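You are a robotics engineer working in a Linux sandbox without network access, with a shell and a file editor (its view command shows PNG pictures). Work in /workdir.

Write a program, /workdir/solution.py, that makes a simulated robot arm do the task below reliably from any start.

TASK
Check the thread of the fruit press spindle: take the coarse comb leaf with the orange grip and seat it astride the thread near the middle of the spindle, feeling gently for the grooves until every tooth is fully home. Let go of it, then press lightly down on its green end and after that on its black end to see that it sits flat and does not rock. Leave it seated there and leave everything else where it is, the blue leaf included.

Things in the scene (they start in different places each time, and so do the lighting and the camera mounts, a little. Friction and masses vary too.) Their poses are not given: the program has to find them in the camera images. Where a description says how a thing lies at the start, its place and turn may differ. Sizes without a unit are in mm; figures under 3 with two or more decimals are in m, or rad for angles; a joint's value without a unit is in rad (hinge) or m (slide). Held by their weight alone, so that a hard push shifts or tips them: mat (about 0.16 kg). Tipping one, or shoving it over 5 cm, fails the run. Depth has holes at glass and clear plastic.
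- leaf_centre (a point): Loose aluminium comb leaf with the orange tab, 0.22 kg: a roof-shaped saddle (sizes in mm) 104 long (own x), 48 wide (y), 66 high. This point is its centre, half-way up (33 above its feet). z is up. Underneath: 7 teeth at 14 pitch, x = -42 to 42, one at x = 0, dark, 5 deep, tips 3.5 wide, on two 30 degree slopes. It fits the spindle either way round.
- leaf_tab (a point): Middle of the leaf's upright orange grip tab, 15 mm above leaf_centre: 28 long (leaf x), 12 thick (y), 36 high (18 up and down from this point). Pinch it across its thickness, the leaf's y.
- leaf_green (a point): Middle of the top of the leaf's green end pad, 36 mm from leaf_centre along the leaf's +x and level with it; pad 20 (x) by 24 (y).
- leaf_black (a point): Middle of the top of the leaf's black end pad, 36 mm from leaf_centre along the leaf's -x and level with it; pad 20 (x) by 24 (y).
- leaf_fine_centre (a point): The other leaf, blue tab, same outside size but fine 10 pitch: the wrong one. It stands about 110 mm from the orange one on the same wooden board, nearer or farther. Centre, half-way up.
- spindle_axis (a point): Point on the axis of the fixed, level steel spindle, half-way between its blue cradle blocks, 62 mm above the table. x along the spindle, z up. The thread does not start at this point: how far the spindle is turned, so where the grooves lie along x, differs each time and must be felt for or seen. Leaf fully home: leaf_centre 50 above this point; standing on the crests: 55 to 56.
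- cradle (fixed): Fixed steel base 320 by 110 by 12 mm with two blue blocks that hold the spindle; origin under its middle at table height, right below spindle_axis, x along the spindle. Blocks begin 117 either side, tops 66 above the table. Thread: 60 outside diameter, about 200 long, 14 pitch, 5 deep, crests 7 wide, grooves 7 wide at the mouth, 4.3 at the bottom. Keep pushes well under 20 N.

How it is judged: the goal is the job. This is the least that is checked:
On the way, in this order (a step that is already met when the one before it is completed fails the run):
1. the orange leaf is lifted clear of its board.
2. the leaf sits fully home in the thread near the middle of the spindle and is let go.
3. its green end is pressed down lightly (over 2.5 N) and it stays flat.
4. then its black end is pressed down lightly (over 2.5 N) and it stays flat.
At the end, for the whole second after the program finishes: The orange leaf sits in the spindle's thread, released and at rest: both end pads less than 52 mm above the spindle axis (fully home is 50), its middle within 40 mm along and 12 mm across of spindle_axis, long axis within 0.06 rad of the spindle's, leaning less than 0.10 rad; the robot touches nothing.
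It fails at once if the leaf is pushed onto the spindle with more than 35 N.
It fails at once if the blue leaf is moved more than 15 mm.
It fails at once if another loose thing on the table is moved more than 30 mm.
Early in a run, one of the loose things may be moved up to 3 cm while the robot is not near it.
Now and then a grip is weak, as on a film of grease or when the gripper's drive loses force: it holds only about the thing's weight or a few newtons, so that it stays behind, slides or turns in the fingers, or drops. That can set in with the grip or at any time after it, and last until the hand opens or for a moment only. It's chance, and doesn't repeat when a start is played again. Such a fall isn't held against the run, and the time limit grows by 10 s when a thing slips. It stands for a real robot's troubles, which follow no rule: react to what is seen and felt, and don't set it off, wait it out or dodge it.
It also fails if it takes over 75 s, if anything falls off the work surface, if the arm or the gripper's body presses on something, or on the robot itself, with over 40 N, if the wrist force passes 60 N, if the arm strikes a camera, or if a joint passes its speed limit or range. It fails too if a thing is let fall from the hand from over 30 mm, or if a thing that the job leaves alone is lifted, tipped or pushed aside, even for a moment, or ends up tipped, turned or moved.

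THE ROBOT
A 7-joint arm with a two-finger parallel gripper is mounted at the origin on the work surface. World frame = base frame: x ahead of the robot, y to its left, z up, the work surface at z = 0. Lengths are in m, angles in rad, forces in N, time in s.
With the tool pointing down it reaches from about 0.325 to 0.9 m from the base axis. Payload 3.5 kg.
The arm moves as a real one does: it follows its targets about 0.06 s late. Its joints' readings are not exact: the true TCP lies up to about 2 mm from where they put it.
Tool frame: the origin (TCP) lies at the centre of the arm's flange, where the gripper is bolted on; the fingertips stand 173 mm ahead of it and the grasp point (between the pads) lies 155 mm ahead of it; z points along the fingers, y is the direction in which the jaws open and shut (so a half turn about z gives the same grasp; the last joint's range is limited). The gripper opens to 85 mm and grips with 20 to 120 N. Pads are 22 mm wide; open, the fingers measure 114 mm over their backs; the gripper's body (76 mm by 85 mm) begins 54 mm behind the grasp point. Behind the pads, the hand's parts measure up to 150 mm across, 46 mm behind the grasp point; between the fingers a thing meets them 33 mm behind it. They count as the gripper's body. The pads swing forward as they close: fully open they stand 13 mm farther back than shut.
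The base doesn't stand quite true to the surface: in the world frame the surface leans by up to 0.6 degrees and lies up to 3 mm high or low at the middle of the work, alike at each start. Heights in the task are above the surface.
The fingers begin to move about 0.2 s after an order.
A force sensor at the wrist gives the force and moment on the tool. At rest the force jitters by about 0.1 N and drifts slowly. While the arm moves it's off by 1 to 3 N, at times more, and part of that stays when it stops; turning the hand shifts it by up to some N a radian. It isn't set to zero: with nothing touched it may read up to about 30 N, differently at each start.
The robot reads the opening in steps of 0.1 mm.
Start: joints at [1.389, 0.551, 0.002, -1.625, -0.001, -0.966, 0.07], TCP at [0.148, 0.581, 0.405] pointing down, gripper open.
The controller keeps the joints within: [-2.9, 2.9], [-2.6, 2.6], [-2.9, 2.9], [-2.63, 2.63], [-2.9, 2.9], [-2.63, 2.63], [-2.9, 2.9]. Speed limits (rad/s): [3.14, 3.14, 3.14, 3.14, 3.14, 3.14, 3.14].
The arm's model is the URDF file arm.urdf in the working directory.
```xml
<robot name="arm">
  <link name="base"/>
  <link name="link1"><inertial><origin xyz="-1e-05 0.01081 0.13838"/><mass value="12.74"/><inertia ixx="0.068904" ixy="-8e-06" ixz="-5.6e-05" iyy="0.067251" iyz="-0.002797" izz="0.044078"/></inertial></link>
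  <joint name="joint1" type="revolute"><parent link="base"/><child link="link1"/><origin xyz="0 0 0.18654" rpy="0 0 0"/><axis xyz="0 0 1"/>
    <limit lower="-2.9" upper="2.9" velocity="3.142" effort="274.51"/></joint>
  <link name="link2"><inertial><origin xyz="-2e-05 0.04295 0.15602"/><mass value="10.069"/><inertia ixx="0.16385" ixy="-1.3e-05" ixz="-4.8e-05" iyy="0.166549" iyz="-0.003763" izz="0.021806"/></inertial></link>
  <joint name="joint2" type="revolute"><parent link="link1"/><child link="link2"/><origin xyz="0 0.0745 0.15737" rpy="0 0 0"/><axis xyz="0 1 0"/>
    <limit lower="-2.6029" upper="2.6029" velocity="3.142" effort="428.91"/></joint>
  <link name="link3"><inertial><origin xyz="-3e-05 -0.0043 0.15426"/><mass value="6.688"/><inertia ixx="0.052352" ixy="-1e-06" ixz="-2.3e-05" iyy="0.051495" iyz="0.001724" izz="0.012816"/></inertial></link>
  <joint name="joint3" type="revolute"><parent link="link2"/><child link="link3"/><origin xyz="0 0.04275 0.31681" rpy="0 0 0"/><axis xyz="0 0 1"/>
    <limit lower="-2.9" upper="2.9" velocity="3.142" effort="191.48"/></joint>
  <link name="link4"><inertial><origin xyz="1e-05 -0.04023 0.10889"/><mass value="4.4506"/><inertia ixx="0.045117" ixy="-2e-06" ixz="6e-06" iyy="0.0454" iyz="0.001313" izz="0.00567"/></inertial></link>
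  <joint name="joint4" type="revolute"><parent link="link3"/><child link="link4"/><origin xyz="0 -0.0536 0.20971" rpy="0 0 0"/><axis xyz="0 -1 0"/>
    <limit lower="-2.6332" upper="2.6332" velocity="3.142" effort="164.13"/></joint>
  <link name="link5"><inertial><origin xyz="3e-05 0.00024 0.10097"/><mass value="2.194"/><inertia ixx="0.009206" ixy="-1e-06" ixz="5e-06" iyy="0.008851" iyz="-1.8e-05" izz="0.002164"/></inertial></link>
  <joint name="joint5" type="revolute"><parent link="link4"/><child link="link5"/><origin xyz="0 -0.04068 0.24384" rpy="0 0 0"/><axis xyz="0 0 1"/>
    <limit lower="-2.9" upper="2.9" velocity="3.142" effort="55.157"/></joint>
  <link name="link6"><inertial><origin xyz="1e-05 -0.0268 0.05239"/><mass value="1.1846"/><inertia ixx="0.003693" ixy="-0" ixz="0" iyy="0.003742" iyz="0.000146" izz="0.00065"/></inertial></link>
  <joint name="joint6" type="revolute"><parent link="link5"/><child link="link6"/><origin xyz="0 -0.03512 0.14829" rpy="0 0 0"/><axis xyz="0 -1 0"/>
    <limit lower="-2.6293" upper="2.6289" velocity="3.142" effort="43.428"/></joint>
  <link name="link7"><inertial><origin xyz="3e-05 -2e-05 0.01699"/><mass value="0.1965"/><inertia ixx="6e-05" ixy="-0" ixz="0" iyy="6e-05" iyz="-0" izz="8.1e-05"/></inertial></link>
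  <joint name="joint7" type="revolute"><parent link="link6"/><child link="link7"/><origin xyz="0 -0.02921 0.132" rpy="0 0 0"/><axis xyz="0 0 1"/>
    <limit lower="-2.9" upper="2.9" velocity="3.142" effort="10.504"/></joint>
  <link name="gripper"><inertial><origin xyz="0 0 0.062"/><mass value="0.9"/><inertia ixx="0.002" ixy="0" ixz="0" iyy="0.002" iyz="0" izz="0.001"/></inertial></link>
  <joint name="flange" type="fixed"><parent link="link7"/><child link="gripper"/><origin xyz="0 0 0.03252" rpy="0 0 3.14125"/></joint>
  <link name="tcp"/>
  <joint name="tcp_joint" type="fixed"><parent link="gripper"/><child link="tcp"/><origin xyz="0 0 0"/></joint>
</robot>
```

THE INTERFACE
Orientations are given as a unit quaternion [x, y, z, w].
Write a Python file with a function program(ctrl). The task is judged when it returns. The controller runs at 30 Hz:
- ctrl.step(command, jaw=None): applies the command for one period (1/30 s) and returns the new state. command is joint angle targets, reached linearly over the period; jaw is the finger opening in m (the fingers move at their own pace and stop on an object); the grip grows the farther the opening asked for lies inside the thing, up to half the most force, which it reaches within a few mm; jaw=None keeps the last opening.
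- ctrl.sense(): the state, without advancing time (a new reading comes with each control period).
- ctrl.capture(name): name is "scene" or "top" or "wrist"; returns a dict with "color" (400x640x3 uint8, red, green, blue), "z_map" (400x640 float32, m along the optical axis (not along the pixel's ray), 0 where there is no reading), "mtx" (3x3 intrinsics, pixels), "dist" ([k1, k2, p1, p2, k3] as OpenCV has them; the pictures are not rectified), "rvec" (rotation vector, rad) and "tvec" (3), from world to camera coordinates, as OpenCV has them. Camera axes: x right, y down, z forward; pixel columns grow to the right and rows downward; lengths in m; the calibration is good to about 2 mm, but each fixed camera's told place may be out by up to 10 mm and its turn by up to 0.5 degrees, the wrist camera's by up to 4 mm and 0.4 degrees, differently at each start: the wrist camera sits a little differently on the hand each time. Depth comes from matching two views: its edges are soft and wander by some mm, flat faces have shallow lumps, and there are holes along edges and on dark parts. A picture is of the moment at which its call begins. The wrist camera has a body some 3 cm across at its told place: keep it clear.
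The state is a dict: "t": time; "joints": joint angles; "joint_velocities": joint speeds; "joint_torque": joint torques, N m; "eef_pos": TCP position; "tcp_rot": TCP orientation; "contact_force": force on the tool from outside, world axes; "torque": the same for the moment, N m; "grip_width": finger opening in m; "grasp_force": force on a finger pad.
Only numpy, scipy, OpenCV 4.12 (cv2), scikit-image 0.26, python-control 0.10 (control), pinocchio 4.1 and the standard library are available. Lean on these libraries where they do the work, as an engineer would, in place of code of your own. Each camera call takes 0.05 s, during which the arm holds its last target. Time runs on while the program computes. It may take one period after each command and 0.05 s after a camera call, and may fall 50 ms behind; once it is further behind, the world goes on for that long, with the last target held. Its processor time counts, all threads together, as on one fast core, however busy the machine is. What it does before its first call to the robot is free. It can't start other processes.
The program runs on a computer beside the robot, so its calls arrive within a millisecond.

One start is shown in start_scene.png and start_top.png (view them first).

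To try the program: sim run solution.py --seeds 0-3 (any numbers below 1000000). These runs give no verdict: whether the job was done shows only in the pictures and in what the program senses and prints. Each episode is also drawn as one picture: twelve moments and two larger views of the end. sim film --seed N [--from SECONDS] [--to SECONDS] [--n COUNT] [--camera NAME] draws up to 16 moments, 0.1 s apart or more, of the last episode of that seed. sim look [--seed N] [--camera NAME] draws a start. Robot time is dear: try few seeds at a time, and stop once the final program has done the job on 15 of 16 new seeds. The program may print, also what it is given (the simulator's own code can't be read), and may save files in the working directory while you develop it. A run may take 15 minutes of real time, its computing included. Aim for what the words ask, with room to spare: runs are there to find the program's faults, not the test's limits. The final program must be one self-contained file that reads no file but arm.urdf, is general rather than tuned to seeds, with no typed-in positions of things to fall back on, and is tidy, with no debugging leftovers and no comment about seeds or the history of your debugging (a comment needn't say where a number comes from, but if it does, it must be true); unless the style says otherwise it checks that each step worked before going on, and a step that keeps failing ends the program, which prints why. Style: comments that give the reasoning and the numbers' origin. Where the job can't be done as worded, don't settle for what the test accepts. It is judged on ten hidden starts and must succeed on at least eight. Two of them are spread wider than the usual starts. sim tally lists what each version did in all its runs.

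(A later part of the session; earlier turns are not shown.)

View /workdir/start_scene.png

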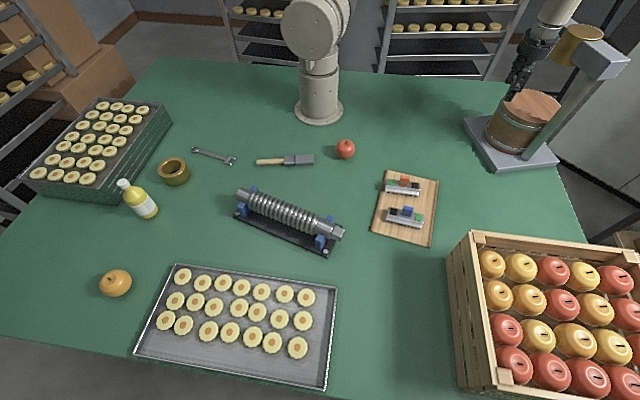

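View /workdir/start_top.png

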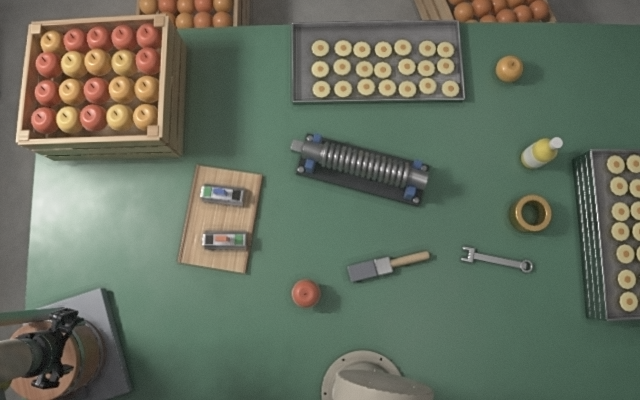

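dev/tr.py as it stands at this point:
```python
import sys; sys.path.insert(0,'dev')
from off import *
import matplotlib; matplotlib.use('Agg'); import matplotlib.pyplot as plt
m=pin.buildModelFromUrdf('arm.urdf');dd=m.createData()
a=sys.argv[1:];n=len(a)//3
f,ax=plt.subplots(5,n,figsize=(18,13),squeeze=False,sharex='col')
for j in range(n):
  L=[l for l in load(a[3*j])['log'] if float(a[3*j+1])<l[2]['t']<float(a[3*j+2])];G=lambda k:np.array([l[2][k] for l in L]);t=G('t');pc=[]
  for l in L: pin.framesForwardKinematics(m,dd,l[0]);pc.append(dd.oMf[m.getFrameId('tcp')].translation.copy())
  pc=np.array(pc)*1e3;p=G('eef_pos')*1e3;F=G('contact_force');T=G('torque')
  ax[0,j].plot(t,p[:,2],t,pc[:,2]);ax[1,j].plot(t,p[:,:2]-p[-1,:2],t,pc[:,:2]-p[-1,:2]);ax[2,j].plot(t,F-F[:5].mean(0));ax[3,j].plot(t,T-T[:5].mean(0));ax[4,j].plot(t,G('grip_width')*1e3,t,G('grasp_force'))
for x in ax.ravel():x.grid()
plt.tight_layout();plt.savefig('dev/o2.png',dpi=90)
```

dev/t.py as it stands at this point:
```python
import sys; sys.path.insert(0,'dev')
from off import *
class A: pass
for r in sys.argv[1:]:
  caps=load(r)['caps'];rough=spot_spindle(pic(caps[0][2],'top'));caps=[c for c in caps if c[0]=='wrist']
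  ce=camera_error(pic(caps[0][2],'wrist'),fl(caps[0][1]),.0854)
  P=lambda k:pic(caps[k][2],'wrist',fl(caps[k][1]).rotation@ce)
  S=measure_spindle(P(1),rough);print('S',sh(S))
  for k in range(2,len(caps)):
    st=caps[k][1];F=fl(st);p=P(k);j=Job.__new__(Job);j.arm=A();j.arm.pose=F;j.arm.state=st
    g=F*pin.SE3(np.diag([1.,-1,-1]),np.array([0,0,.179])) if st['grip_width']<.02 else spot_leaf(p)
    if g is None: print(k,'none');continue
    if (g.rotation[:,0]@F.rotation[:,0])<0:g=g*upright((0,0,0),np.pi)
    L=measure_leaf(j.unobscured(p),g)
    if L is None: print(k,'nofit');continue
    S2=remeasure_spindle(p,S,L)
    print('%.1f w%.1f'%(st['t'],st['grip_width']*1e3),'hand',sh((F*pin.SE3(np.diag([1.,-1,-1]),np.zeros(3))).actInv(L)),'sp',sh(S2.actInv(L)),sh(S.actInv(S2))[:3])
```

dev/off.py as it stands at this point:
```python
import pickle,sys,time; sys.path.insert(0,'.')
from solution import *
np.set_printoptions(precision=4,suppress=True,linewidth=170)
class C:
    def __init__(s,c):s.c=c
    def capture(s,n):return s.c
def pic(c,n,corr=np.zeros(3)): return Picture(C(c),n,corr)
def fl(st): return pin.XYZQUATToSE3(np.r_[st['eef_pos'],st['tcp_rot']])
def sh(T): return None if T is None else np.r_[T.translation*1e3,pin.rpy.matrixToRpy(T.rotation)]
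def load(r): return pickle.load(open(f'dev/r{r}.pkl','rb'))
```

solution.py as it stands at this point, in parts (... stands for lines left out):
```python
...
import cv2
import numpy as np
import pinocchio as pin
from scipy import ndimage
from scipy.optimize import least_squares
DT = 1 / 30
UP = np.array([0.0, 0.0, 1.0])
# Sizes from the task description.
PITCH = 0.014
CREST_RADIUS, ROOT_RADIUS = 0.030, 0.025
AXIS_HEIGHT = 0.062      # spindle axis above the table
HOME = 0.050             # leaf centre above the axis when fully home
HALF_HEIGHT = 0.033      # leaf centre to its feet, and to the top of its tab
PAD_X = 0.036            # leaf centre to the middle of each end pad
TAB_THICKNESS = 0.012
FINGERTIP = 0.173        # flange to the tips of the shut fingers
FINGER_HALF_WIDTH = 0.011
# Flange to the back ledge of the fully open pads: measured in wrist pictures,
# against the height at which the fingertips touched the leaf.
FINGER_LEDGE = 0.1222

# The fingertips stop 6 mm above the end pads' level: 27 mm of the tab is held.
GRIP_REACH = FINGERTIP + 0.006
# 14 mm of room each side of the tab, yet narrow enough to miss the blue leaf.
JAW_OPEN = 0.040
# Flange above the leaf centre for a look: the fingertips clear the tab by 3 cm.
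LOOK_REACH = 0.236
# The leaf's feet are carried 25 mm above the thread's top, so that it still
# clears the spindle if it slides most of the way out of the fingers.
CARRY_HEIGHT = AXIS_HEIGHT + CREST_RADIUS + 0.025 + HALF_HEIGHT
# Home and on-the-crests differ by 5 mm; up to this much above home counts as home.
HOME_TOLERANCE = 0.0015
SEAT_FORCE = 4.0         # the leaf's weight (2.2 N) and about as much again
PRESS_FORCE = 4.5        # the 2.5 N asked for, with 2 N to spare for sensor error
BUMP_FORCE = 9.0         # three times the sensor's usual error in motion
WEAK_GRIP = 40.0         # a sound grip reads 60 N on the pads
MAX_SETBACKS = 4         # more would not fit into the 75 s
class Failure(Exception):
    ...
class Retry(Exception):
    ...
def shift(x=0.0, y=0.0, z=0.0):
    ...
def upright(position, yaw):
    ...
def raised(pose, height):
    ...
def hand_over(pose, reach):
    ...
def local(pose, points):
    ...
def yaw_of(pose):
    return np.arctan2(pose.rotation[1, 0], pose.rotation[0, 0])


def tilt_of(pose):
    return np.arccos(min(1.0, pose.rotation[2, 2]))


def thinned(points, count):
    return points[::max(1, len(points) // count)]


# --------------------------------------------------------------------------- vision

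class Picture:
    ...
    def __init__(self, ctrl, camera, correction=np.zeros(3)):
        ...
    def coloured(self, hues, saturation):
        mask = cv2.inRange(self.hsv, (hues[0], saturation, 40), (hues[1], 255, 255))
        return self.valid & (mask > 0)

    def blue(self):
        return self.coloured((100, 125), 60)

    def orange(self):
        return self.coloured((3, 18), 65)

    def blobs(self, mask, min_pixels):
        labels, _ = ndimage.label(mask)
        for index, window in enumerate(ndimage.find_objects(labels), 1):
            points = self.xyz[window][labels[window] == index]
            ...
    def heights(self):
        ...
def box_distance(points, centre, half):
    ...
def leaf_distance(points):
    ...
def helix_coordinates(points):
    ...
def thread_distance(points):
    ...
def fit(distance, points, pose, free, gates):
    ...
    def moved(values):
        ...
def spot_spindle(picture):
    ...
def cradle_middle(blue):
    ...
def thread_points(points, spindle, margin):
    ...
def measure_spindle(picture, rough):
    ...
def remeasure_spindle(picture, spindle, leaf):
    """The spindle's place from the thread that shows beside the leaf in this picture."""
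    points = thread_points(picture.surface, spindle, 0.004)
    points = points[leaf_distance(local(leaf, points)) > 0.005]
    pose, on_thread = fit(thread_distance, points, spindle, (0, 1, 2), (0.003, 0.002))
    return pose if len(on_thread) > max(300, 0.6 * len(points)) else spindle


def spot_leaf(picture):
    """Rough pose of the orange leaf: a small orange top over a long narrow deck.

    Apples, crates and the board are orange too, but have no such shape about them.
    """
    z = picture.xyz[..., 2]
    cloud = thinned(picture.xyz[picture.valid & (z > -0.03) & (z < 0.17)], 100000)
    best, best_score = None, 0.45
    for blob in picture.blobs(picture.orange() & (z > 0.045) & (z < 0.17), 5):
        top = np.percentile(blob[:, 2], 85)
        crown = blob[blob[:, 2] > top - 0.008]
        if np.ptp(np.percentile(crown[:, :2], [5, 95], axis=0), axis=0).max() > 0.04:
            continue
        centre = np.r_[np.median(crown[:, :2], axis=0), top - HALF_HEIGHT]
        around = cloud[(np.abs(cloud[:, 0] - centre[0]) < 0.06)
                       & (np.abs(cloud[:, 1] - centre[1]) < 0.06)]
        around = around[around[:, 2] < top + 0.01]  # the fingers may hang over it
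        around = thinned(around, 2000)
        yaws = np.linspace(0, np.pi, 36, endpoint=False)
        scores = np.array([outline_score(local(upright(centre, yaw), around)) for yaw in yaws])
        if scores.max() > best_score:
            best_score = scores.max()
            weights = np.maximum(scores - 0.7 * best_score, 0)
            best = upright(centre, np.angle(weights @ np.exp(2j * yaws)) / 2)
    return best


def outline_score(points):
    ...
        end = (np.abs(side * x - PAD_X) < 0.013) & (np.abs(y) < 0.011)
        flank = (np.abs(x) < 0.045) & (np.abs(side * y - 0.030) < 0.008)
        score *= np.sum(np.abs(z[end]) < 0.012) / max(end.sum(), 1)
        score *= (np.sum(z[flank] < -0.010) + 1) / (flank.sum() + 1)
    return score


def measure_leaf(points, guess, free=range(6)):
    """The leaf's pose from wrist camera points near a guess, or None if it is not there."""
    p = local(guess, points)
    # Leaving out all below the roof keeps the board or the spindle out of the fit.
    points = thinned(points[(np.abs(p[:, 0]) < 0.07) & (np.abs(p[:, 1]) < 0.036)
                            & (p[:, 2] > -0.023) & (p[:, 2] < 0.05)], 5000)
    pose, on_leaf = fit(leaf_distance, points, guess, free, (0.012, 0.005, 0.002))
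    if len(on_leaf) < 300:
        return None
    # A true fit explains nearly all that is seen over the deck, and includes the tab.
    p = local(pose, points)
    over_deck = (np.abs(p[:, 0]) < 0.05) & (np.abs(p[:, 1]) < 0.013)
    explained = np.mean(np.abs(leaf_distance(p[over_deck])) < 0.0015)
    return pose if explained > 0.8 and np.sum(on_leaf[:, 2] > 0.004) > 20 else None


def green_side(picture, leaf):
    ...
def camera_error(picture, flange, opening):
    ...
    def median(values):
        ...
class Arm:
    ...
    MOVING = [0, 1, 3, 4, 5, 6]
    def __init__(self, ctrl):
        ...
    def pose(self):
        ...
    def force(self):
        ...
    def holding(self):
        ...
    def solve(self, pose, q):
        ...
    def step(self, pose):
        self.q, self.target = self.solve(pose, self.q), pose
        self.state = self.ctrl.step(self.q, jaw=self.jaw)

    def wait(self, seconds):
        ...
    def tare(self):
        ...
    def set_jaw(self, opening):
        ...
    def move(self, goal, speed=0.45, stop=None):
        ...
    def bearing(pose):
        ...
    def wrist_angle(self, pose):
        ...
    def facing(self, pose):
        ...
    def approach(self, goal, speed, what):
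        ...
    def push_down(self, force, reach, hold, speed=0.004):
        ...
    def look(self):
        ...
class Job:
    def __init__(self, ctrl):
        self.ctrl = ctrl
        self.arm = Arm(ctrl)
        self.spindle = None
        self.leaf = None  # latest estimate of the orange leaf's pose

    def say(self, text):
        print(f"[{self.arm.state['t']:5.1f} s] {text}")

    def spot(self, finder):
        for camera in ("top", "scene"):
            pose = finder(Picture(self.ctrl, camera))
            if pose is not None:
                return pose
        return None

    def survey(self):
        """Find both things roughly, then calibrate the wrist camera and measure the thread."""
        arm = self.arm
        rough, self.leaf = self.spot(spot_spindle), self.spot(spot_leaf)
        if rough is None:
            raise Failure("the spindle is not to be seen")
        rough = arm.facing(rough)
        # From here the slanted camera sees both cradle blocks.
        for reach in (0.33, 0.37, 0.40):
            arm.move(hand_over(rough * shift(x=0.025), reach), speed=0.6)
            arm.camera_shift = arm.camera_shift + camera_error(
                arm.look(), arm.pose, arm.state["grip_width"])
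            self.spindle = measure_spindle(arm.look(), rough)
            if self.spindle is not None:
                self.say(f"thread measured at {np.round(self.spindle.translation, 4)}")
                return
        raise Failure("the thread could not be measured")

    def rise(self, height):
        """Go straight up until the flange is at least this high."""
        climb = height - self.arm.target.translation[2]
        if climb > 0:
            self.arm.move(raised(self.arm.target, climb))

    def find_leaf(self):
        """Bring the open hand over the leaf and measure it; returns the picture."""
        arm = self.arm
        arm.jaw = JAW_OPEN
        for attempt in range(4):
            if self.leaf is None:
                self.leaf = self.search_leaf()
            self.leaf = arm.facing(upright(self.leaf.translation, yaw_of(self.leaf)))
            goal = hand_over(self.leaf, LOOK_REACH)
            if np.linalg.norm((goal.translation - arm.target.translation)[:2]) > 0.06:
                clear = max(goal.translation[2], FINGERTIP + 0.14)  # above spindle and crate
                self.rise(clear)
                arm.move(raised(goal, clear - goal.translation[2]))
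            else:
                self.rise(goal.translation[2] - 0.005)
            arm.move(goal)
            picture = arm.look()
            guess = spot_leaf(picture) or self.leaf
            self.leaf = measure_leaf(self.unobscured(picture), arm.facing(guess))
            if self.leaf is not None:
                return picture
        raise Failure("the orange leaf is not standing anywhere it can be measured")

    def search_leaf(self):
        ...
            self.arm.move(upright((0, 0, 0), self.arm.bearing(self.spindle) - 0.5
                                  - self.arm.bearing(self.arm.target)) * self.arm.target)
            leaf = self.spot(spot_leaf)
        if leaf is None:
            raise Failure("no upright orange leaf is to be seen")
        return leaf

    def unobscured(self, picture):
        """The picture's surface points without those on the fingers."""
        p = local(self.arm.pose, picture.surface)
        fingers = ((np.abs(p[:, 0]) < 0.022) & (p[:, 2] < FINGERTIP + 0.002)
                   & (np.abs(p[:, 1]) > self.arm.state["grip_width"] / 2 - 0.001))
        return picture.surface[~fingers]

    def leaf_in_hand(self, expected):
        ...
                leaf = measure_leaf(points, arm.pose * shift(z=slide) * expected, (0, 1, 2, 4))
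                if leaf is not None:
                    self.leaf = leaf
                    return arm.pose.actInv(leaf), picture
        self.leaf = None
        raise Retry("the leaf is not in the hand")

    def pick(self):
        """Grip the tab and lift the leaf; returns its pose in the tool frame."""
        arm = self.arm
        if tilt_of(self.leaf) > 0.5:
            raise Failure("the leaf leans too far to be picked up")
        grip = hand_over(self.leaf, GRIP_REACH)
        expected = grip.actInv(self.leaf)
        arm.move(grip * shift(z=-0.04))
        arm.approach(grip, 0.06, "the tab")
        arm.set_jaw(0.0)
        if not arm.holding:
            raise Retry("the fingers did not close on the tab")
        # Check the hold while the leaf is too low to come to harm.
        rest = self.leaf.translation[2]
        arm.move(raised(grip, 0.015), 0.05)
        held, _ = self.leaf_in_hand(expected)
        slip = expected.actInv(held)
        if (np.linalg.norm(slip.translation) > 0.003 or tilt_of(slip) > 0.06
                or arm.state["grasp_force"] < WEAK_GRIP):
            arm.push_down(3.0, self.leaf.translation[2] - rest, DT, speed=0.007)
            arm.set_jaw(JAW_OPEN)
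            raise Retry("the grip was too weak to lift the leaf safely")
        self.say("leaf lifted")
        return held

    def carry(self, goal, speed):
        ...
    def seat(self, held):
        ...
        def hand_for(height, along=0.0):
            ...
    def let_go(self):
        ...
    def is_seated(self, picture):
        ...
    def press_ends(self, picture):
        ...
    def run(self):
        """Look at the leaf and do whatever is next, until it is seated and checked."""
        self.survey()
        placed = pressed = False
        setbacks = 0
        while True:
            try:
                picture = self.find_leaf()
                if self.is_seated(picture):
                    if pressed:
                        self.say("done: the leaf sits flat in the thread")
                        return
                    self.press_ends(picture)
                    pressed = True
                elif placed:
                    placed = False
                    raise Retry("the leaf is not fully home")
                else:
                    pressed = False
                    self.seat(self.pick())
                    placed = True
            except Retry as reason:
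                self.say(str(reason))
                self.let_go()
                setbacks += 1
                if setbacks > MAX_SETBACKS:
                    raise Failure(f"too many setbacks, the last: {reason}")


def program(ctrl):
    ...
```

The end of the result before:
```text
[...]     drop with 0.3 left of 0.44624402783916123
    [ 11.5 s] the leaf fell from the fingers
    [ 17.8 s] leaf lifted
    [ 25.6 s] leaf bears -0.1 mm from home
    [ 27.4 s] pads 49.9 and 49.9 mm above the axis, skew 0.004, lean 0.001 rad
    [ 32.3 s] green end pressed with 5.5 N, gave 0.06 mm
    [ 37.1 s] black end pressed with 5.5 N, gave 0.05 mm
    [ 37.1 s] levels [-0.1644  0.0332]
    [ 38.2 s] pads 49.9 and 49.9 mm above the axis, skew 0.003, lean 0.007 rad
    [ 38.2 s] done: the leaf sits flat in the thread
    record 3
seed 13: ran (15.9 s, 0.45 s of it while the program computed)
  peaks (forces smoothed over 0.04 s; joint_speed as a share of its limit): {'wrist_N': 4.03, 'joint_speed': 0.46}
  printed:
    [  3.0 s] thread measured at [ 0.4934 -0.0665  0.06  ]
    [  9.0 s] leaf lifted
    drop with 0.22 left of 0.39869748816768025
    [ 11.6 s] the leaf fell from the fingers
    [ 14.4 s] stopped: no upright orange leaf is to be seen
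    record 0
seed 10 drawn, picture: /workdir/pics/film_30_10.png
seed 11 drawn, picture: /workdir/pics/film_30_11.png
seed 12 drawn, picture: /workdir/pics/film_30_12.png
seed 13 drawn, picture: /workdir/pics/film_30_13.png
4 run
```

```bash
cd /workdir; python3 - <<'E'
import cv2,numpy as np,pickle
rows=[]
for r in (2,1,0):
    c=pickle.load(open(f'dev/r{r}.pkl','rb'))['caps']
    w=[x for x in c if x[0]=='wrist'][-1][2]['color'];s=[x for x in c if x[0]=='scene'][-1][2]['color']
    rows.append(np.hstack([w,s])[...,::-1])
cv2.imwrite('dev/o.png',np.vstack(rows))
E
python3 dev/tr.py b2/r7 16 22 2>/dev/null || (cp dev/b2/r7.pkl dev/r99.pkl; python3 dev/tr.py 99 16 20; python3 dev/t.py 99; rm dev/r99.pkl)
```

View /workdir/dev/o.png

```text
S [452.7473 -77.4445  61.0923   0.      -0.0026   1.7691]
5.3 w40.0 hand [   4.2349    4.8904 -240.7728   -0.0016    0.0025    0.0081] sp [405.1734 -16.2717 -22.7066  -0.003    0.0044  -0.3786] [0. 0. 0.]
3 nofit
14.2 w40.0 hand [   0.1429    9.8696 -236.0895   -0.006     0.0012   -0.0041] sp [408.1764  -7.0749 -22.6702  -0.0066   0.0043  -0.3821] [0. 0. 0.]
17.3 w10.9 hand [  -0.0795    0.118  -179.8845   -0.0034   -0.0003   -0.0003] sp [408.187   -6.9373  -7.9139  -0.01     0.0042  -0.3821] [0. 0. 0.]
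21.1 w10.8 hand [  -0.0312   -0.1531 -182.3737    0.0001   -0.0016   -0.    ] sp [ 0.0197 -0.3967 85.7258 -0.0001 -0.0012  0.0004] [ 0.165   0.2561 -0.1324]
22.6 w10.8 hand [  -0.0738   -0.1369 -182.3871   -0.0005   -0.0025   -0.0008] sp [-0.1401 -0.147  63.9981 -0.0005  0.0007 -0.0006] [ 0.3386  0.3795 -0.1656]
27.8 w40.0 hand [   0.3044    0.0144 -236.0639   -0.0143   -0.004     0.0022] sp [-0.0642  0.4526 49.7984 -0.0136 -0.0018  0.0013] [ 0.3693  0.2753 -0.0604]
38.6 w40.0 hand [  -0.0591   -0.5814 -236.5163   -0.006    -0.0038   -0.0002] sp [-0.0275 -0.0305 49.8377 -0.0058 -0.0013  0.0013] [ 0.3809  0.3162 -0.096 ]
```

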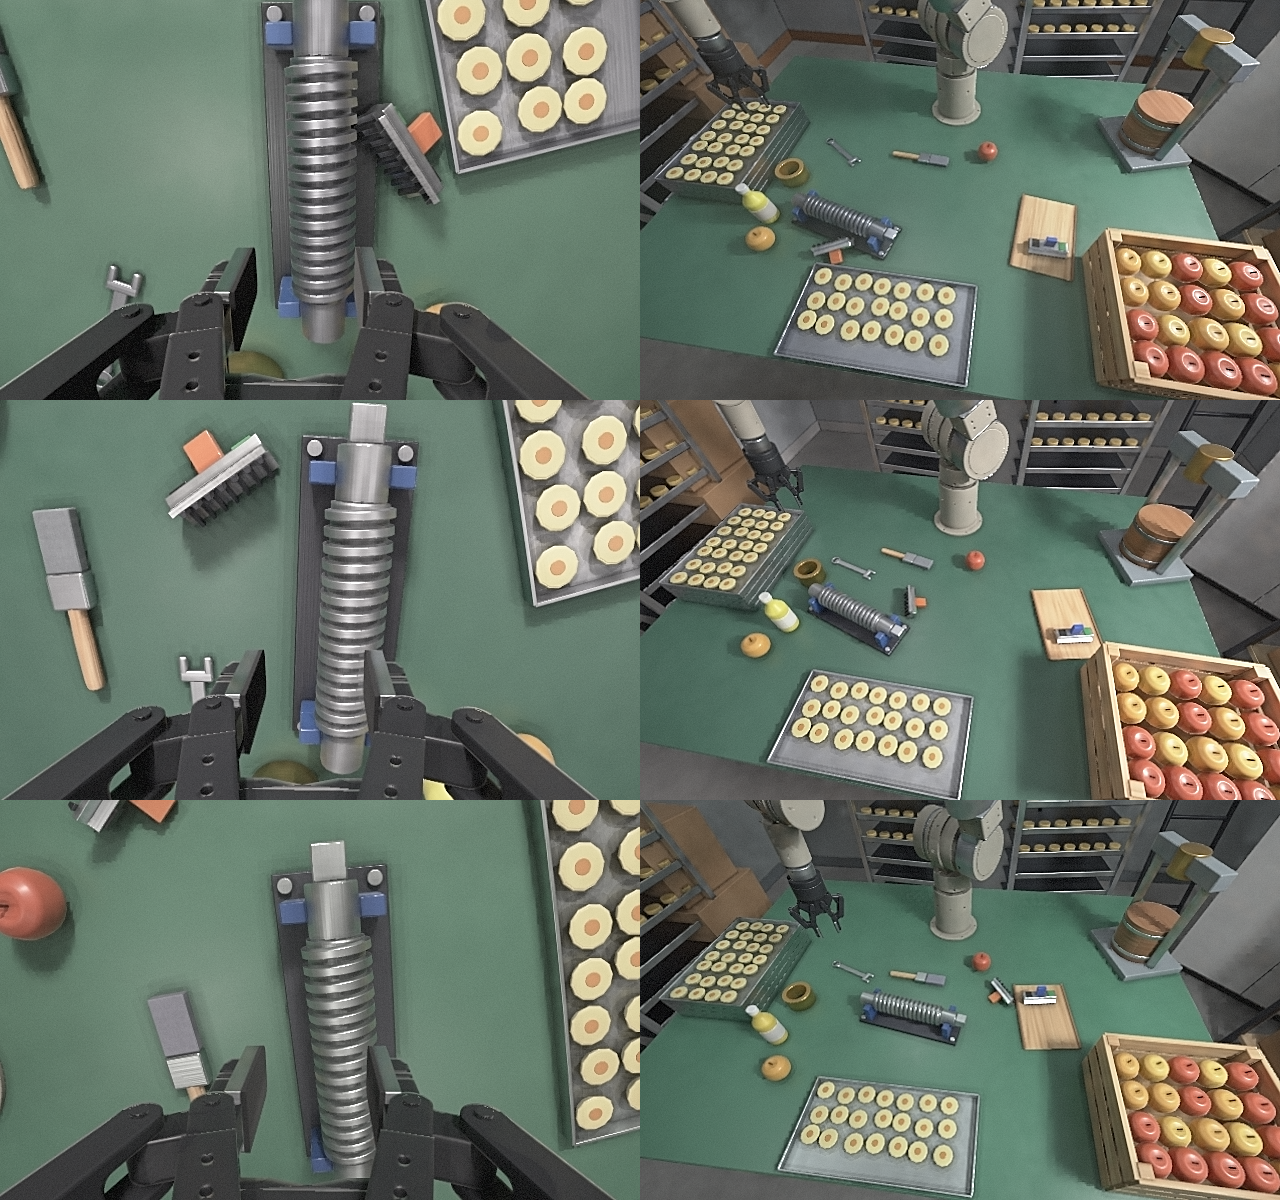

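```bash
cd /workdir; sim film --seed 13 --from 10.6 --to 12.2 --n 16 --camera scene
```

```text
picture: /workdir/pics/part_0_13.png
```

View /workdir/pics/part_0_13.png

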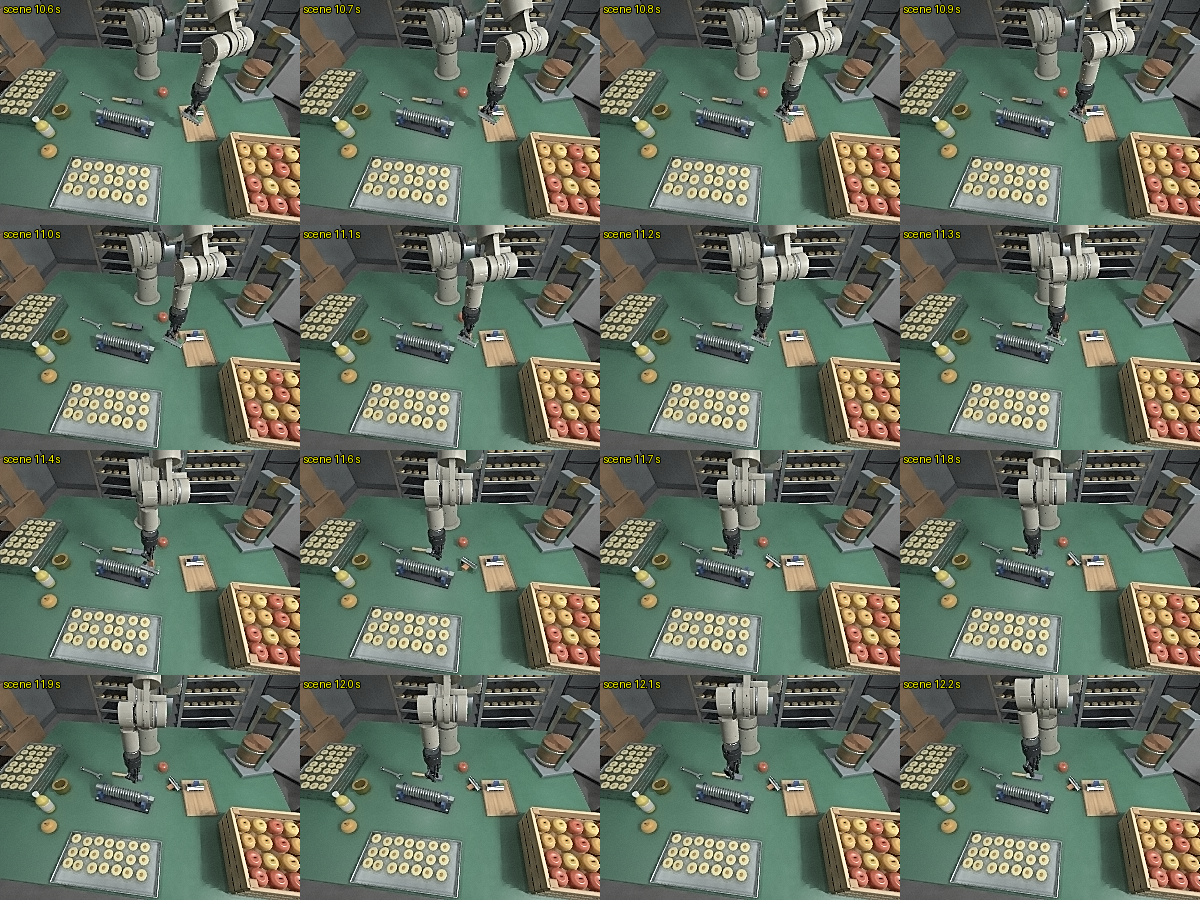

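```bash
cd /workdir; mkdir dev/b4; mv dev/r?.pkl dev/b4; cp solution.py dev/v1.py; python3 - <<'E'
exec(open('dev/ed.py').read())
rep("""TAB_THICKNESS = 0.012
""","""TAB_THICKNESS, TAB_LENGTH = 0.012, 0.028
""")
between("def spot_leaf","def measure_leaf",'''# What the ground must look like around the middle of the tab's top face, as patches:
# ((x from, to), (y from, to), (z from, to)). Each also counts mirrored in x.
STANDING = [((0.023, 0.049), (-0.011, 0.011), (-0.045, -0.021)),   # the deck's ends
            ((0.000, 0.045), (0.022, 0.038), (-1.0, -0.043)),      # lower on both sides
            ((0.000, 0.045), (-0.038, -0.022), (-1.0, -0.043))]
# On its side the leaf rests on the roof's edge and the tab's tip, which points along -y.
LYING = [((0.005, 0.045), (0.024, 0.040), (0.010, 0.045)),         # the upper roof edge
         ((0.022, 0.045), (-0.012, 0.006), (-1.0, -0.004)),        # lower beside the tab
         ((0.000, 0.014), (-0.030, -0.021), (-1.0, -0.004))]       # and beyond its tip
LYING_ROLL = 1.9  # the slope of the line from the roof's edge to the tab's tip


def outline_score(points, patches):
    """0 to 1: how well the points' heights agree with the patches."""
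    x, y, z = points.T
    score = 1.0
    for (x0, x1), (y0, y1), (z0, z1) in patches:
        for side in (x, -x):
            seen = z[(side > x0) & (side < x1) & (y > y0) & (y < y1)]
            benefit = 1 if z0 == -1.0 else 0  # low ground may be hidden; the leaf may not
            score *= (np.sum((seen > z0) & (seen < z1)) + benefit) / (len(seen) + 1)
    return score


def spot_leaf(picture, lying=False):
    """Rough pose of the orange leaf: a small orange patch with the leaf's outline about it.

    Apples, crates and the board are orange too, but have no such shape.
    """
    height = picture.heights()
    low = picture.valid & (height > -0.01) & (height < 0.17)
    cloud = thinned(picture.xyz[low], 100000)
    if lying:
        mask = picture.orange(80) & (height > 0.010) & (height < 0.045)
    else:
        mask = picture.orange(65) & (height > 0.045) & low
    yaws = np.arange(0, 2 * np.pi if lying else np.pi, np.pi / 36)
    best, best_score = None, 0.35
    for blob in picture.blobs(mask, 30 if lying else 5):
        face = blob if lying else blob[blob[:, 2] > np.percentile(blob[:, 2], 85) - 0.008]
        if np.ptp(np.percentile(face[:, :2], [5, 95], axis=0), axis=0).max() > 0.045:
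            continue
        centre = np.median(face, axis=0)
        around = cloud[(np.abs(cloud[:, 0] - centre[0]) < 0.06)
                       & (np.abs(cloud[:, 1] - centre[1]) < 0.06)]
        around = thinned(around[around[:, 2] < centre[2] + 0.045], 2000)
        if not lying:
            around = around[around[:, 2] < centre[2] + 0.01]  # the fingers may hang over it
        scores = np.array([outline_score(local(upright(centre, yaw), around),
                                         LYING if lying else STANDING) for yaw in yaws])
        if scores.max() > best_score:
            best_score = scores.max()
            turns = 1 if lying else 2  # standing, it looks the same after a half turn
            weights = np.maximum(scores - 0.7 * best_score, 0)
            best = upright(centre, np.angle(weights @ np.exp(1j * turns * yaws)) / turns)
    print('score',best_score)
    if best is None or lying:
        return best
    return raised(best, -HALF_HEIGHT)


''')
rep("""    def orange(self):
        return self.coloured((3, 18), 65)""","""    def orange(self, saturation):
        return self.coloured((3, 18), saturation)""")
save()
E
cat > dev/t4.py <<'E'
import sys; sys.path.insert(0,'dev')
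from off import *
for r in(2,1,0):
  caps=pickle.load(open(f'dev/b4/r{r}.pkl','rb'))['caps']
  for n,st,c in caps:
    if st['t']<.5 or st['t']>11:
      p=pic(c,n);t=time.time();print(r,n,st['t'],sh(spot_leaf(p)),sh(spot_leaf(p,True)),time.time()-t)
      if n!='scene' and st['t']>11:
        h=p.heights();m=p.orange(40)&(h>.008)&(h<.03);L,k=ndimage.label(m)
        print([( (L==i).sum(),np.percentile(p.hsv[L==i][:,1],[10,50]).tolist()) for i in range(1,k+1) if (L==i).sum()>80])
E
OMP_NUM_THREADS=1 python3 dev/t4.py | sed 's/np.int64//g' | awk '/^score/{printf "%.2f ",$2;next}{print}'
```

```text
0.95 0.50 2 top 0.0 [453.5437 329.4715  37.9482   0.      -0.       1.1117] [726.5242 571.0163  20.1822   0.       0.      -0.6109] 0.18130946159362793
0.92 0.50 2 top 0.05 [453.683  328.6022  37.4238   0.      -0.       1.1455] [804.7083 777.5341  27.2055   0.      -0.       2.5223] 0.190199613571167
0.35 0.35 2 wrist 15.475 None None 0.10859322547912598
[((136), [103.0, 111.0]), ((244), [94.3, 109.0]), ((220), [97.9, 111.0]), ((226), [98.5, 108.0]), ((229), [93.0, 106.0]), ((200), [99.0, 109.5]), ((1537), [75.0, 84.0]), ((204), [96.0, 108.0]), ((751), [104.0, 132.0]), ((189), [95.0, 105.0])]
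0.35 0.64 2 top 15.525 None [726.3191 570.0638  20.9244   0.      -0.       2.6566] 0.3945293426513672
[((84), [100.0, 107.0]), ((390), [91.0, 111.0]), ((107), [71.0, 78.0])]
0.35 0.56 2 scene 15.6333 None [794.9005 676.496   21.6443   0.      -0.       2.8481] 0.12227129936218262
0.35 0.60 2 top 17.1167 None [805.7506 707.1957  21.5373   0.      -0.       2.7143] 0.36508655548095703
[((81), [97.0, 108.0]), ((96), [72.0, 78.5]), ((108), [89.0, 116.5]), ((365), [91.0, 110.0]), ((186), [69.0, 78.0])]
0.35 0.60 2 scene 17.1667 None [795.4188 677.0255  22.0482   0.      -0.       3.0879] 0.12471556663513184
0.94 0.44 1 top 0.0 [342.4407 385.5668  34.7122   0.       0.      -1.1891] [792.157  572.225   16.7927   0.      -0.       2.5931] 0.20373272895812988
0.96 0.50 1 top 0.05 [342.4731 386.7441  36.8776   0.       0.      -1.2386] [714.8795 778.2871  20.324    0.      -0.       2.7588] 0.18625330924987793
0.35 0.63 1 wrist 15.5167 None [443.6021 -52.3197  12.0838   0.       0.      -2.8246] 0.10449099540710449
[((962), [90.0, 121.0]), ((217), [91.0, 106.0]), ((220), [91.0, 105.0]), ((194), [87.3, 98.0]), ((197), [86.0, 96.0]), ((183), [88.2, 99.0]), ((179), [89.8, 101.0]), ((1503), [67.20000000000002, 78.0])]
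0.35 0.60 1 top 15.5667 None [795.9047 710.6692  14.5826   0.      -0.       2.618 ] 0.4389464855194092
[((92), [103.1, 120.0]), ((331), [104.0, 136.0]), ((105), [82.0, 97.0]), ((112), [83.2, 115.0])]
0.35 0.78 1 scene 15.675 None [444.9134 -57.3927  15.5714   0.       0.      -2.8804] 0.10331964492797852
0.35 0.95 1 top 17.1583 None [434.6348 -49.784   13.824    0.       0.      -2.8159] 0.347550630569458
[((84), [103.0, 119.5]), ((319), [104.0, 134.0]), ((136), [80.0, 93.0]), ((90), [45.0, 70.0]), ((83), [46.0, 67.0]), ((144), [81.6, 114.0]), ((90), [79.0, 86.0])]
0.35 0.82 1 scene 17.2083 None [444.2551 -56.8554  15.4483   0.       0.      -2.8793] 0.10402560234069824
0.95 0.50 0 top 0.0 [504.8467 337.9834  44.0909   0.      -0.       0.8924] [815.1795 647.227   28.9648   0.      -0.       2.2939] 0.20621466636657715
0.95 0.50 0 top 0.05 [504.8554 337.4951  43.3009   0.      -0.       0.9016] [733.9824 642.771   27.8908   0.      -0.       2.7693] 0.19808030128479004
0.35 0.35 0 wrist 12.7 None None 0.1417710781097412
[((568), [100.0, 126.0]), ((206), [104.0, 112.0]), ((224), [98.3, 113.5]), ((293), [69.2, 99.0]), ((113), [100.2, 114.0]), ((201), [102.0, 114.0]), ((124), [101.0, 114.0]), ((186), [92.0, 112.0]), ((164), [92.3, 114.0]), ((153), [95.4, 112.0]), ((136), [53.0, 68.0]), ((129), [97.0, 113.0])]
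0.35 0.60 0 top 12.75 None [811.1317 782.4227  33.4247   0.      -0.       2.6616] 0.317185640335083
[((404), [76.30000000000001, 88.0]), ((137), [48.0, 65.0]), ((160), [81.8, 110.0]), ((128), [65.0, 71.0])]
0.35 0.92 0 scene 12.925 None [379.172  192.7279  13.8614   0.      -0.       0.6648] 0.10368466377258301
0.35 0.64 0 top 14.4083 None [814.0271 713.7684  31.3835   0.      -0.       2.6725] 0.4449124336242676
[((392), [77.0, 88.0]), ((289), [54.0, 74.0]), ((150), [88.0, 111.5])]
0.35 0.95 0 scene 14.55 None [378.5012 192.6886  13.8836   0.      -0.       0.6595] 0.09402894973754883
```

```bash
cd /workdir; cat > dev/t5.py <<'E'
import sys; sys.path.insert(0,'dev')
from off import *
import matplotlib; matplotlib.use('Agg'); import matplotlib.pyplot as plt
f,ax=plt.subplots(2,3,figsize=(18,12))
for j,r in enumerate((2,1)):
  n,st,c=[x for x in pickle.load(open(f'dev/b4/r{r}.pkl','rb'))['caps'] if x[0]=='wrist'][-1]
  p=pic(c,n);h=p.heights();m=p.orange(80)&(h>.01)&(h<.045);L,k=ndimage.label(m)
  for i in range(1,k+1):
    if 700<(L==i).sum()<1100 and np.median(p.hsv[L==i][:,0])<13:
      c0=np.median(p.xyz[L==i],0);print(c0,np.percentile(p.hsv[L==i],[5,50,95],axis=0))
      q=p.surface-c0;q=q[np.abs(q[:,:2]).max(1)<.08]*1e3
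      yaws=np.arange(0,6.28,.04);sc=[outline_score(local(upright((0,0,0),y),q/1e3),LYING) for y in yaws];y=yaws[np.argmax(sc)];print(y,max(sc));q=local(upright((0,0,0),y),q)
      plt.colorbar(ax[j,0].scatter(q[:,0],q[:,1],c=q[:,2],s=4,cmap='turbo',vmin=-20,vmax=50));ax[j,1].plot(q[abs(q[:,0])<13,1],q[abs(q[:,0])<13,2],'.');ax[j,1].axis('equal');ax[j,1].grid();ax[j,2].plot(yaws,sc)
plt.tight_layout();plt.savefig('dev/o.png',dpi=80)
E
python3 dev/t5.py
```

View /workdir/dev/o.png

```text
[ 0.69   -0.2345  0.0115] [[  8.   97.  169.6]
 [  9.  132.  209. ]
 [ 10.  137.  225. ]]
2.08 0.15525676150709566
[ 0.4436 -0.0523  0.0121] [[  8.  92. 191.]
 [  9. 121. 236.]
 [ 10. 125. 240.]]
3.44 0.7904485849989272
```

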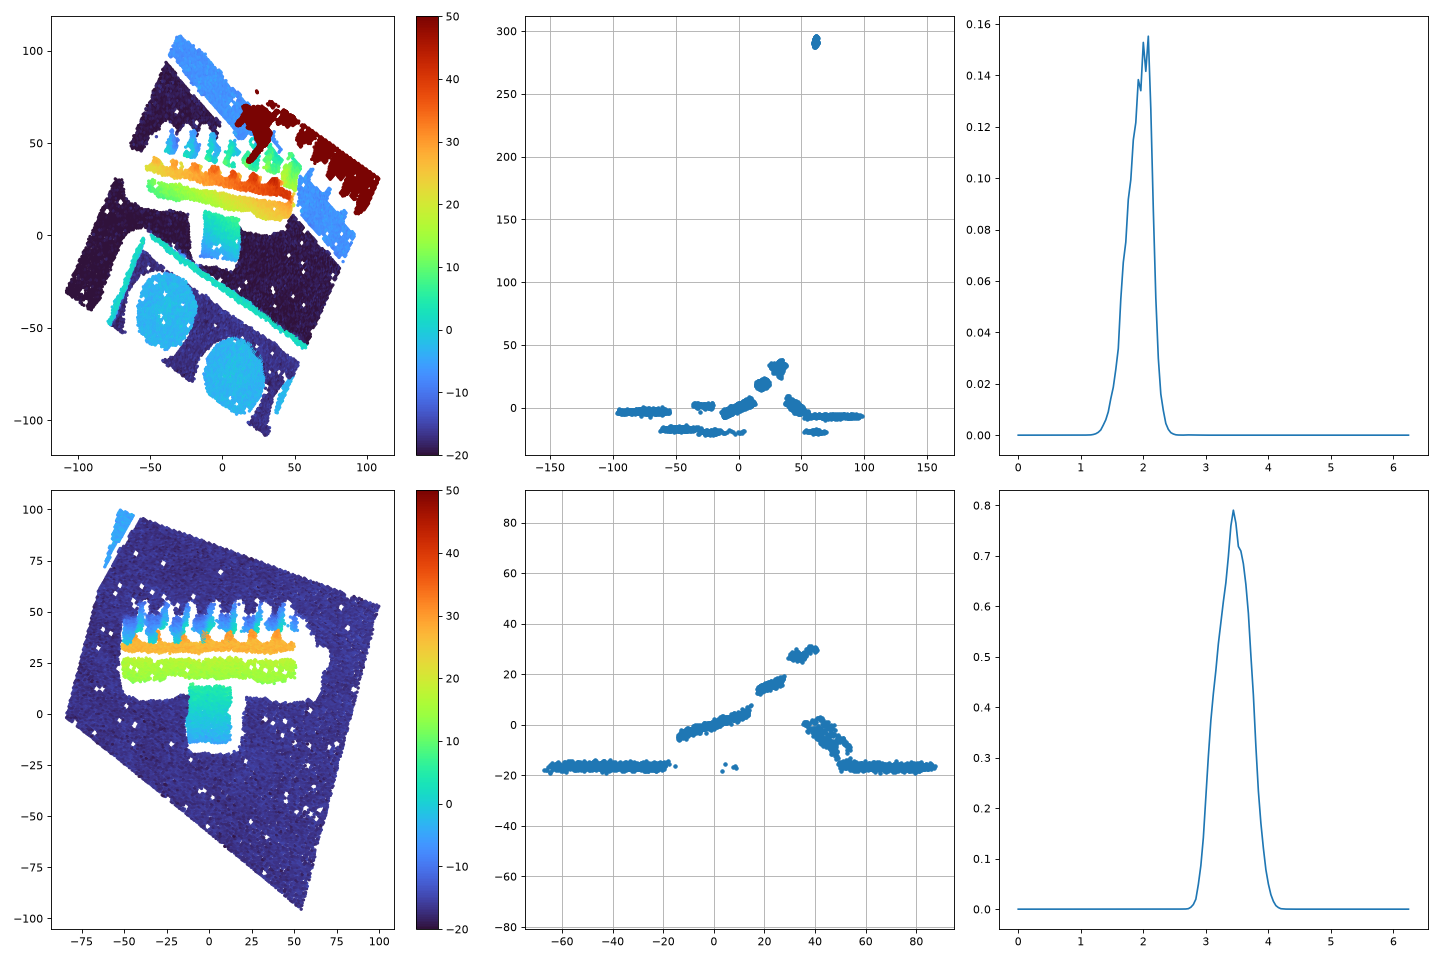

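```bash
cd /workdir; python3 - <<'E'
exec(open('dev/ed.py').read())
rep("    print('score',best_score)\n","")
rep("LYING_ROLL = 1.9  # the slope of the line from the roof's edge to the tab's tip\n","")
rep("""    def orange(self, saturation):
        return self.coloured((3, 18), saturation)

""","")
rep("mask = picture.orange(80) & (height","# Down here wood is all about, so the colour is held closer to the tab's hue of 9.\n        mask = picture.coloured((4, 13), 80) & (height")
rep("picture.orange(65)","picture.coloured((3, 18), 65)")
rep("def measure_leaf(",'''def free_spot(picture, near):
    """The point of bare table nearest to `near` with 9 cm of bare table all round."""
    height = picture.heights()
    hue = picture.hsv[..., 0].astype(int)
    flat = picture.valid & (np.abs(height) < 0.008)
    bare = flat & (np.abs(hue - np.median(hue[flat])) < 15)
    bare = cv2.medianBlur(bare.astype(np.uint8), 5)  # drops specks of missing depth
    pixel = np.median(np.linalg.norm(np.diff(picture.xyz, axis=1), axis=2)[flat[:, 1:]])
    spots = picture.xyz[flat & (ndimage.distance_transform_edt(bare) * pixel > 0.09)]
    spots = spots[(spots[:, 0] > 0.25) & (np.abs(np.hypot(*spots[:, :2].T) - 0.6) < 0.17)]
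    if not len(spots):
        raise Failure("there is no bare table to stand the leaf on")
    return spots[np.argmin(np.linalg.norm(spots[:, :2] - near[:2], axis=1))]


def measure_leaf(''')
rep("""        self.q, self.target = self.solve(pose, self.q), pose
        self.state = self.ctrl.step(self.q, jaw=self.jaw)
""","""        \"\"\"One control period towards `pose`; more if a joint would pass 2.5 rad/s.\"\"\"
        q = self.solve(pose, self.q)
        periods = int(np.abs(q - self.q).max() / (2.5 * DT)) + 1
        for command in np.linspace(self.q, q, periods + 1)[1:]:
            self.state = self.ctrl.step(command, jaw=self.jaw)
        self.q, self.target = q, pose
""")
between("    def spot(self","    def survey",'''    @property
    def table(self):
        return self.spindle.translation[2] - AXIS_HEIGHT

    def fixed_views(self):
        return [Picture(self.ctrl, camera) for camera in ("top", "scene")]

''')
rep("""        rough, self.leaf = self.spot(spot_spindle), self.spot(spot_leaf)
""","""        views = self.fixed_views()
        self.overview = views[0]
        rough, self.leaf = first(map(spot_spindle, views)), first(map(spot_leaf, views))
""")
rep("""        self.spindle = None
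""","""        self.overview = None  # the top camera's picture of the undisturbed table
        self.spindle = None
""")
rep("def thinned(",'''def first(results):
    return next((result for result in results if result is not None), None)


def thinned(''')
between("    def find_leaf(","    def unobscured",'''    def look_at(self, pose):
        """Bring the hand over a frame, keeping above the spindle, and take a picture."""
        arm = self.arm
        goal = hand_over(pose, LOOK_REACH)
        goal = raised(goal, max(0.0, self.table + LOOK_FLOOR - goal.translation[2]))
        if np.linalg.norm((goal.translation - arm.target.translation)[:2]) > 0.06:
            clear = max(goal.translation[2], self.table + TRAVEL_HEIGHT)
            self.rise(clear)
            arm.move(raised(goal, clear - goal.translation[2]))
        else:
            self.rise(goal.translation[2] - 0.005)
        arm.move(goal)
        return arm.look()

    def find_leaf(self):
        """Bring the open hand over the leaf and measure it; returns the picture."""
        arm = self.arm
        arm.jaw = JAW_OPEN
        for _ in range(4):
            if self.leaf is None:
                self.search_leaf()
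            guess = arm.facing(upright(self.leaf.translation, yaw_of(self.leaf)))
            picture = self.look_at(guess)
            guess = arm.facing(first([spot_leaf(picture), guess]))
            self.leaf = measure_leaf(self.unobscured(picture), guess)
            if self.leaf is not None:
                return picture
        raise Failure("the orange leaf could not be measured")

    def search_leaf(self):
        """Find a lost leaf, and stand it up if it lies on its side."""
        arm = self.arm
        self.rise(0.42)
        for _ in range(2):
            views = [arm.look(), *self.fixed_views()]
            self.leaf = first(map(spot_leaf, views))
            if self.leaf is not None:
                return
            tab = first(spot_leaf(view, lying=True) for view in views)
            if tab is not None:
                return self.stand_up(tab)
            # The arm itself may hide it: swing round to the right of the spindle.
            turn = arm.bearing(self.spindle) - 0.5 - arm.bearing(arm.target)
            arm.move(upright((0, 0, 0), turn) * arm.target)
        raise Failure("the orange leaf is not to be seen standing or lying free")

    def stand_up(self, rough):
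        """Hang a toppled leaf by the tip of its tab, so that it swings upright."""
        arm = self.arm
        self.say("the leaf lies on its side")
        arm.jaw = TAB_LENGTH + 0.020
        picture = self.look_at(arm.facing(rough * upright((0, 0, 0), np.pi / 2)))
        tab = spot_leaf(picture, lying=True)
        if tab is None:
            raise Retry("the toppled leaf is not to be seen from close by")
        # The pads take the tab's outer 12 mm, their tips 3 mm above the ground.
        pinch = hand_over(arm.facing(tab * upright((0, -0.014, -0.012), np.pi / 2)), FINGERTIP)
        self.check_room(picture, pinch)
        arm.move(raised(pinch, 0.05))
        arm.approach(pinch, 0.04, "the toppled leaf")
        for j in (.029,.0283,.028,.0278,.0276,.0274,.0272,.027):
            arm.set_jaw(j); print(j,arm.state['grip_width'],arm.state['grasp_force'])
            if arm.state['grasp_force']>3.5: break
        arm.move(raised(pinch, 0.08), 0.08)
        arm.look();self.fixed_views(); print(arm.state['grip_width'],arm.state['grasp_force'])
        raise Failure('test')

    def check_room(self, picture, hand):
        """Stop if anything stands where the open hand is about to go."""
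        own = local(self.arm.pose, picture.surface)[:, 2] < FINGERTIP + 0.002
        x, y, z = local(hand, picture.surface[~own]).T
        inner = self.arm.state["grip_width"] / 2
        # As seen in wrist pictures: fingers 12 mm thick, links flaring behind the pads.
        outer = inner + 0.012 + np.clip(1.2 * (0.135 - z), 0, 0.035)
        if np.sum((np.abs(x) < 0.013) & (np.abs(y) > inner) & (np.abs(y) < outer)
                  & (z < FINGERTIP - 0.005)) > 30:
            raise Failure("there is no room for the fingers beside the leaf")

''')
rep("""LOOK_REACH = 0.236
""","""LOOK_REACH = 0.236
# Least flange heights above the table: near the leaf the fingertips stay 15 mm above
# the spindle's top, and on the way to it 5 cm.
LOOK_FLOOR, TRAVEL_HEIGHT = 0.280, 0.315
""")
rep("    def pick(self):","    def pick(self, picture):")
rep("self.seat(self.pick())","self.seat(self.pick(picture))")
rep("""        expected = grip.actInv(self.leaf)
""","""        expected = grip.actInv(self.leaf)
        self.check_room(picture, grip)
""")
save()
E
rm -f dev/lock*; (cat solution.py; echo "LEFT=[.15]"; cat dev/inj_drop.py dev/wrap.py) > dev/run.py; sim run dev/run.py --seeds 11
```

```text
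seed 11: ran (27.26 s, 0.71 s of it while the program computed)
  peaks (forces smoothed over 0.04 s; joint_speed as a share of its limit): {'wrist_N': 3.44, 'joint_speed': 0.56}
  printed:
    [  3.6 s] thread measured at [ 0.5373 -0.2234  0.0594]
    [ 10.5 s] leaf lifted
    drop with 0.15 left of 0.6373536143887967
    [ 14.6 s] the leaf fell from the fingers
    [ 15.7 s] the leaf lies on its side
    0.029 0.02898 0.2133738063275814
    0.0283 0.02829 0.2714269235730171
    0.028 0.028013999999999997 2.3817186802625656
    0.0278 0.027875999999999998 4.66746099293232
    0.027875999999999998 2.628478668630123
    [ 25.8 s] stopped: test
    record 0
seed 11 drawn, picture: /workdir/pics/film_31_11.png
1 run
```

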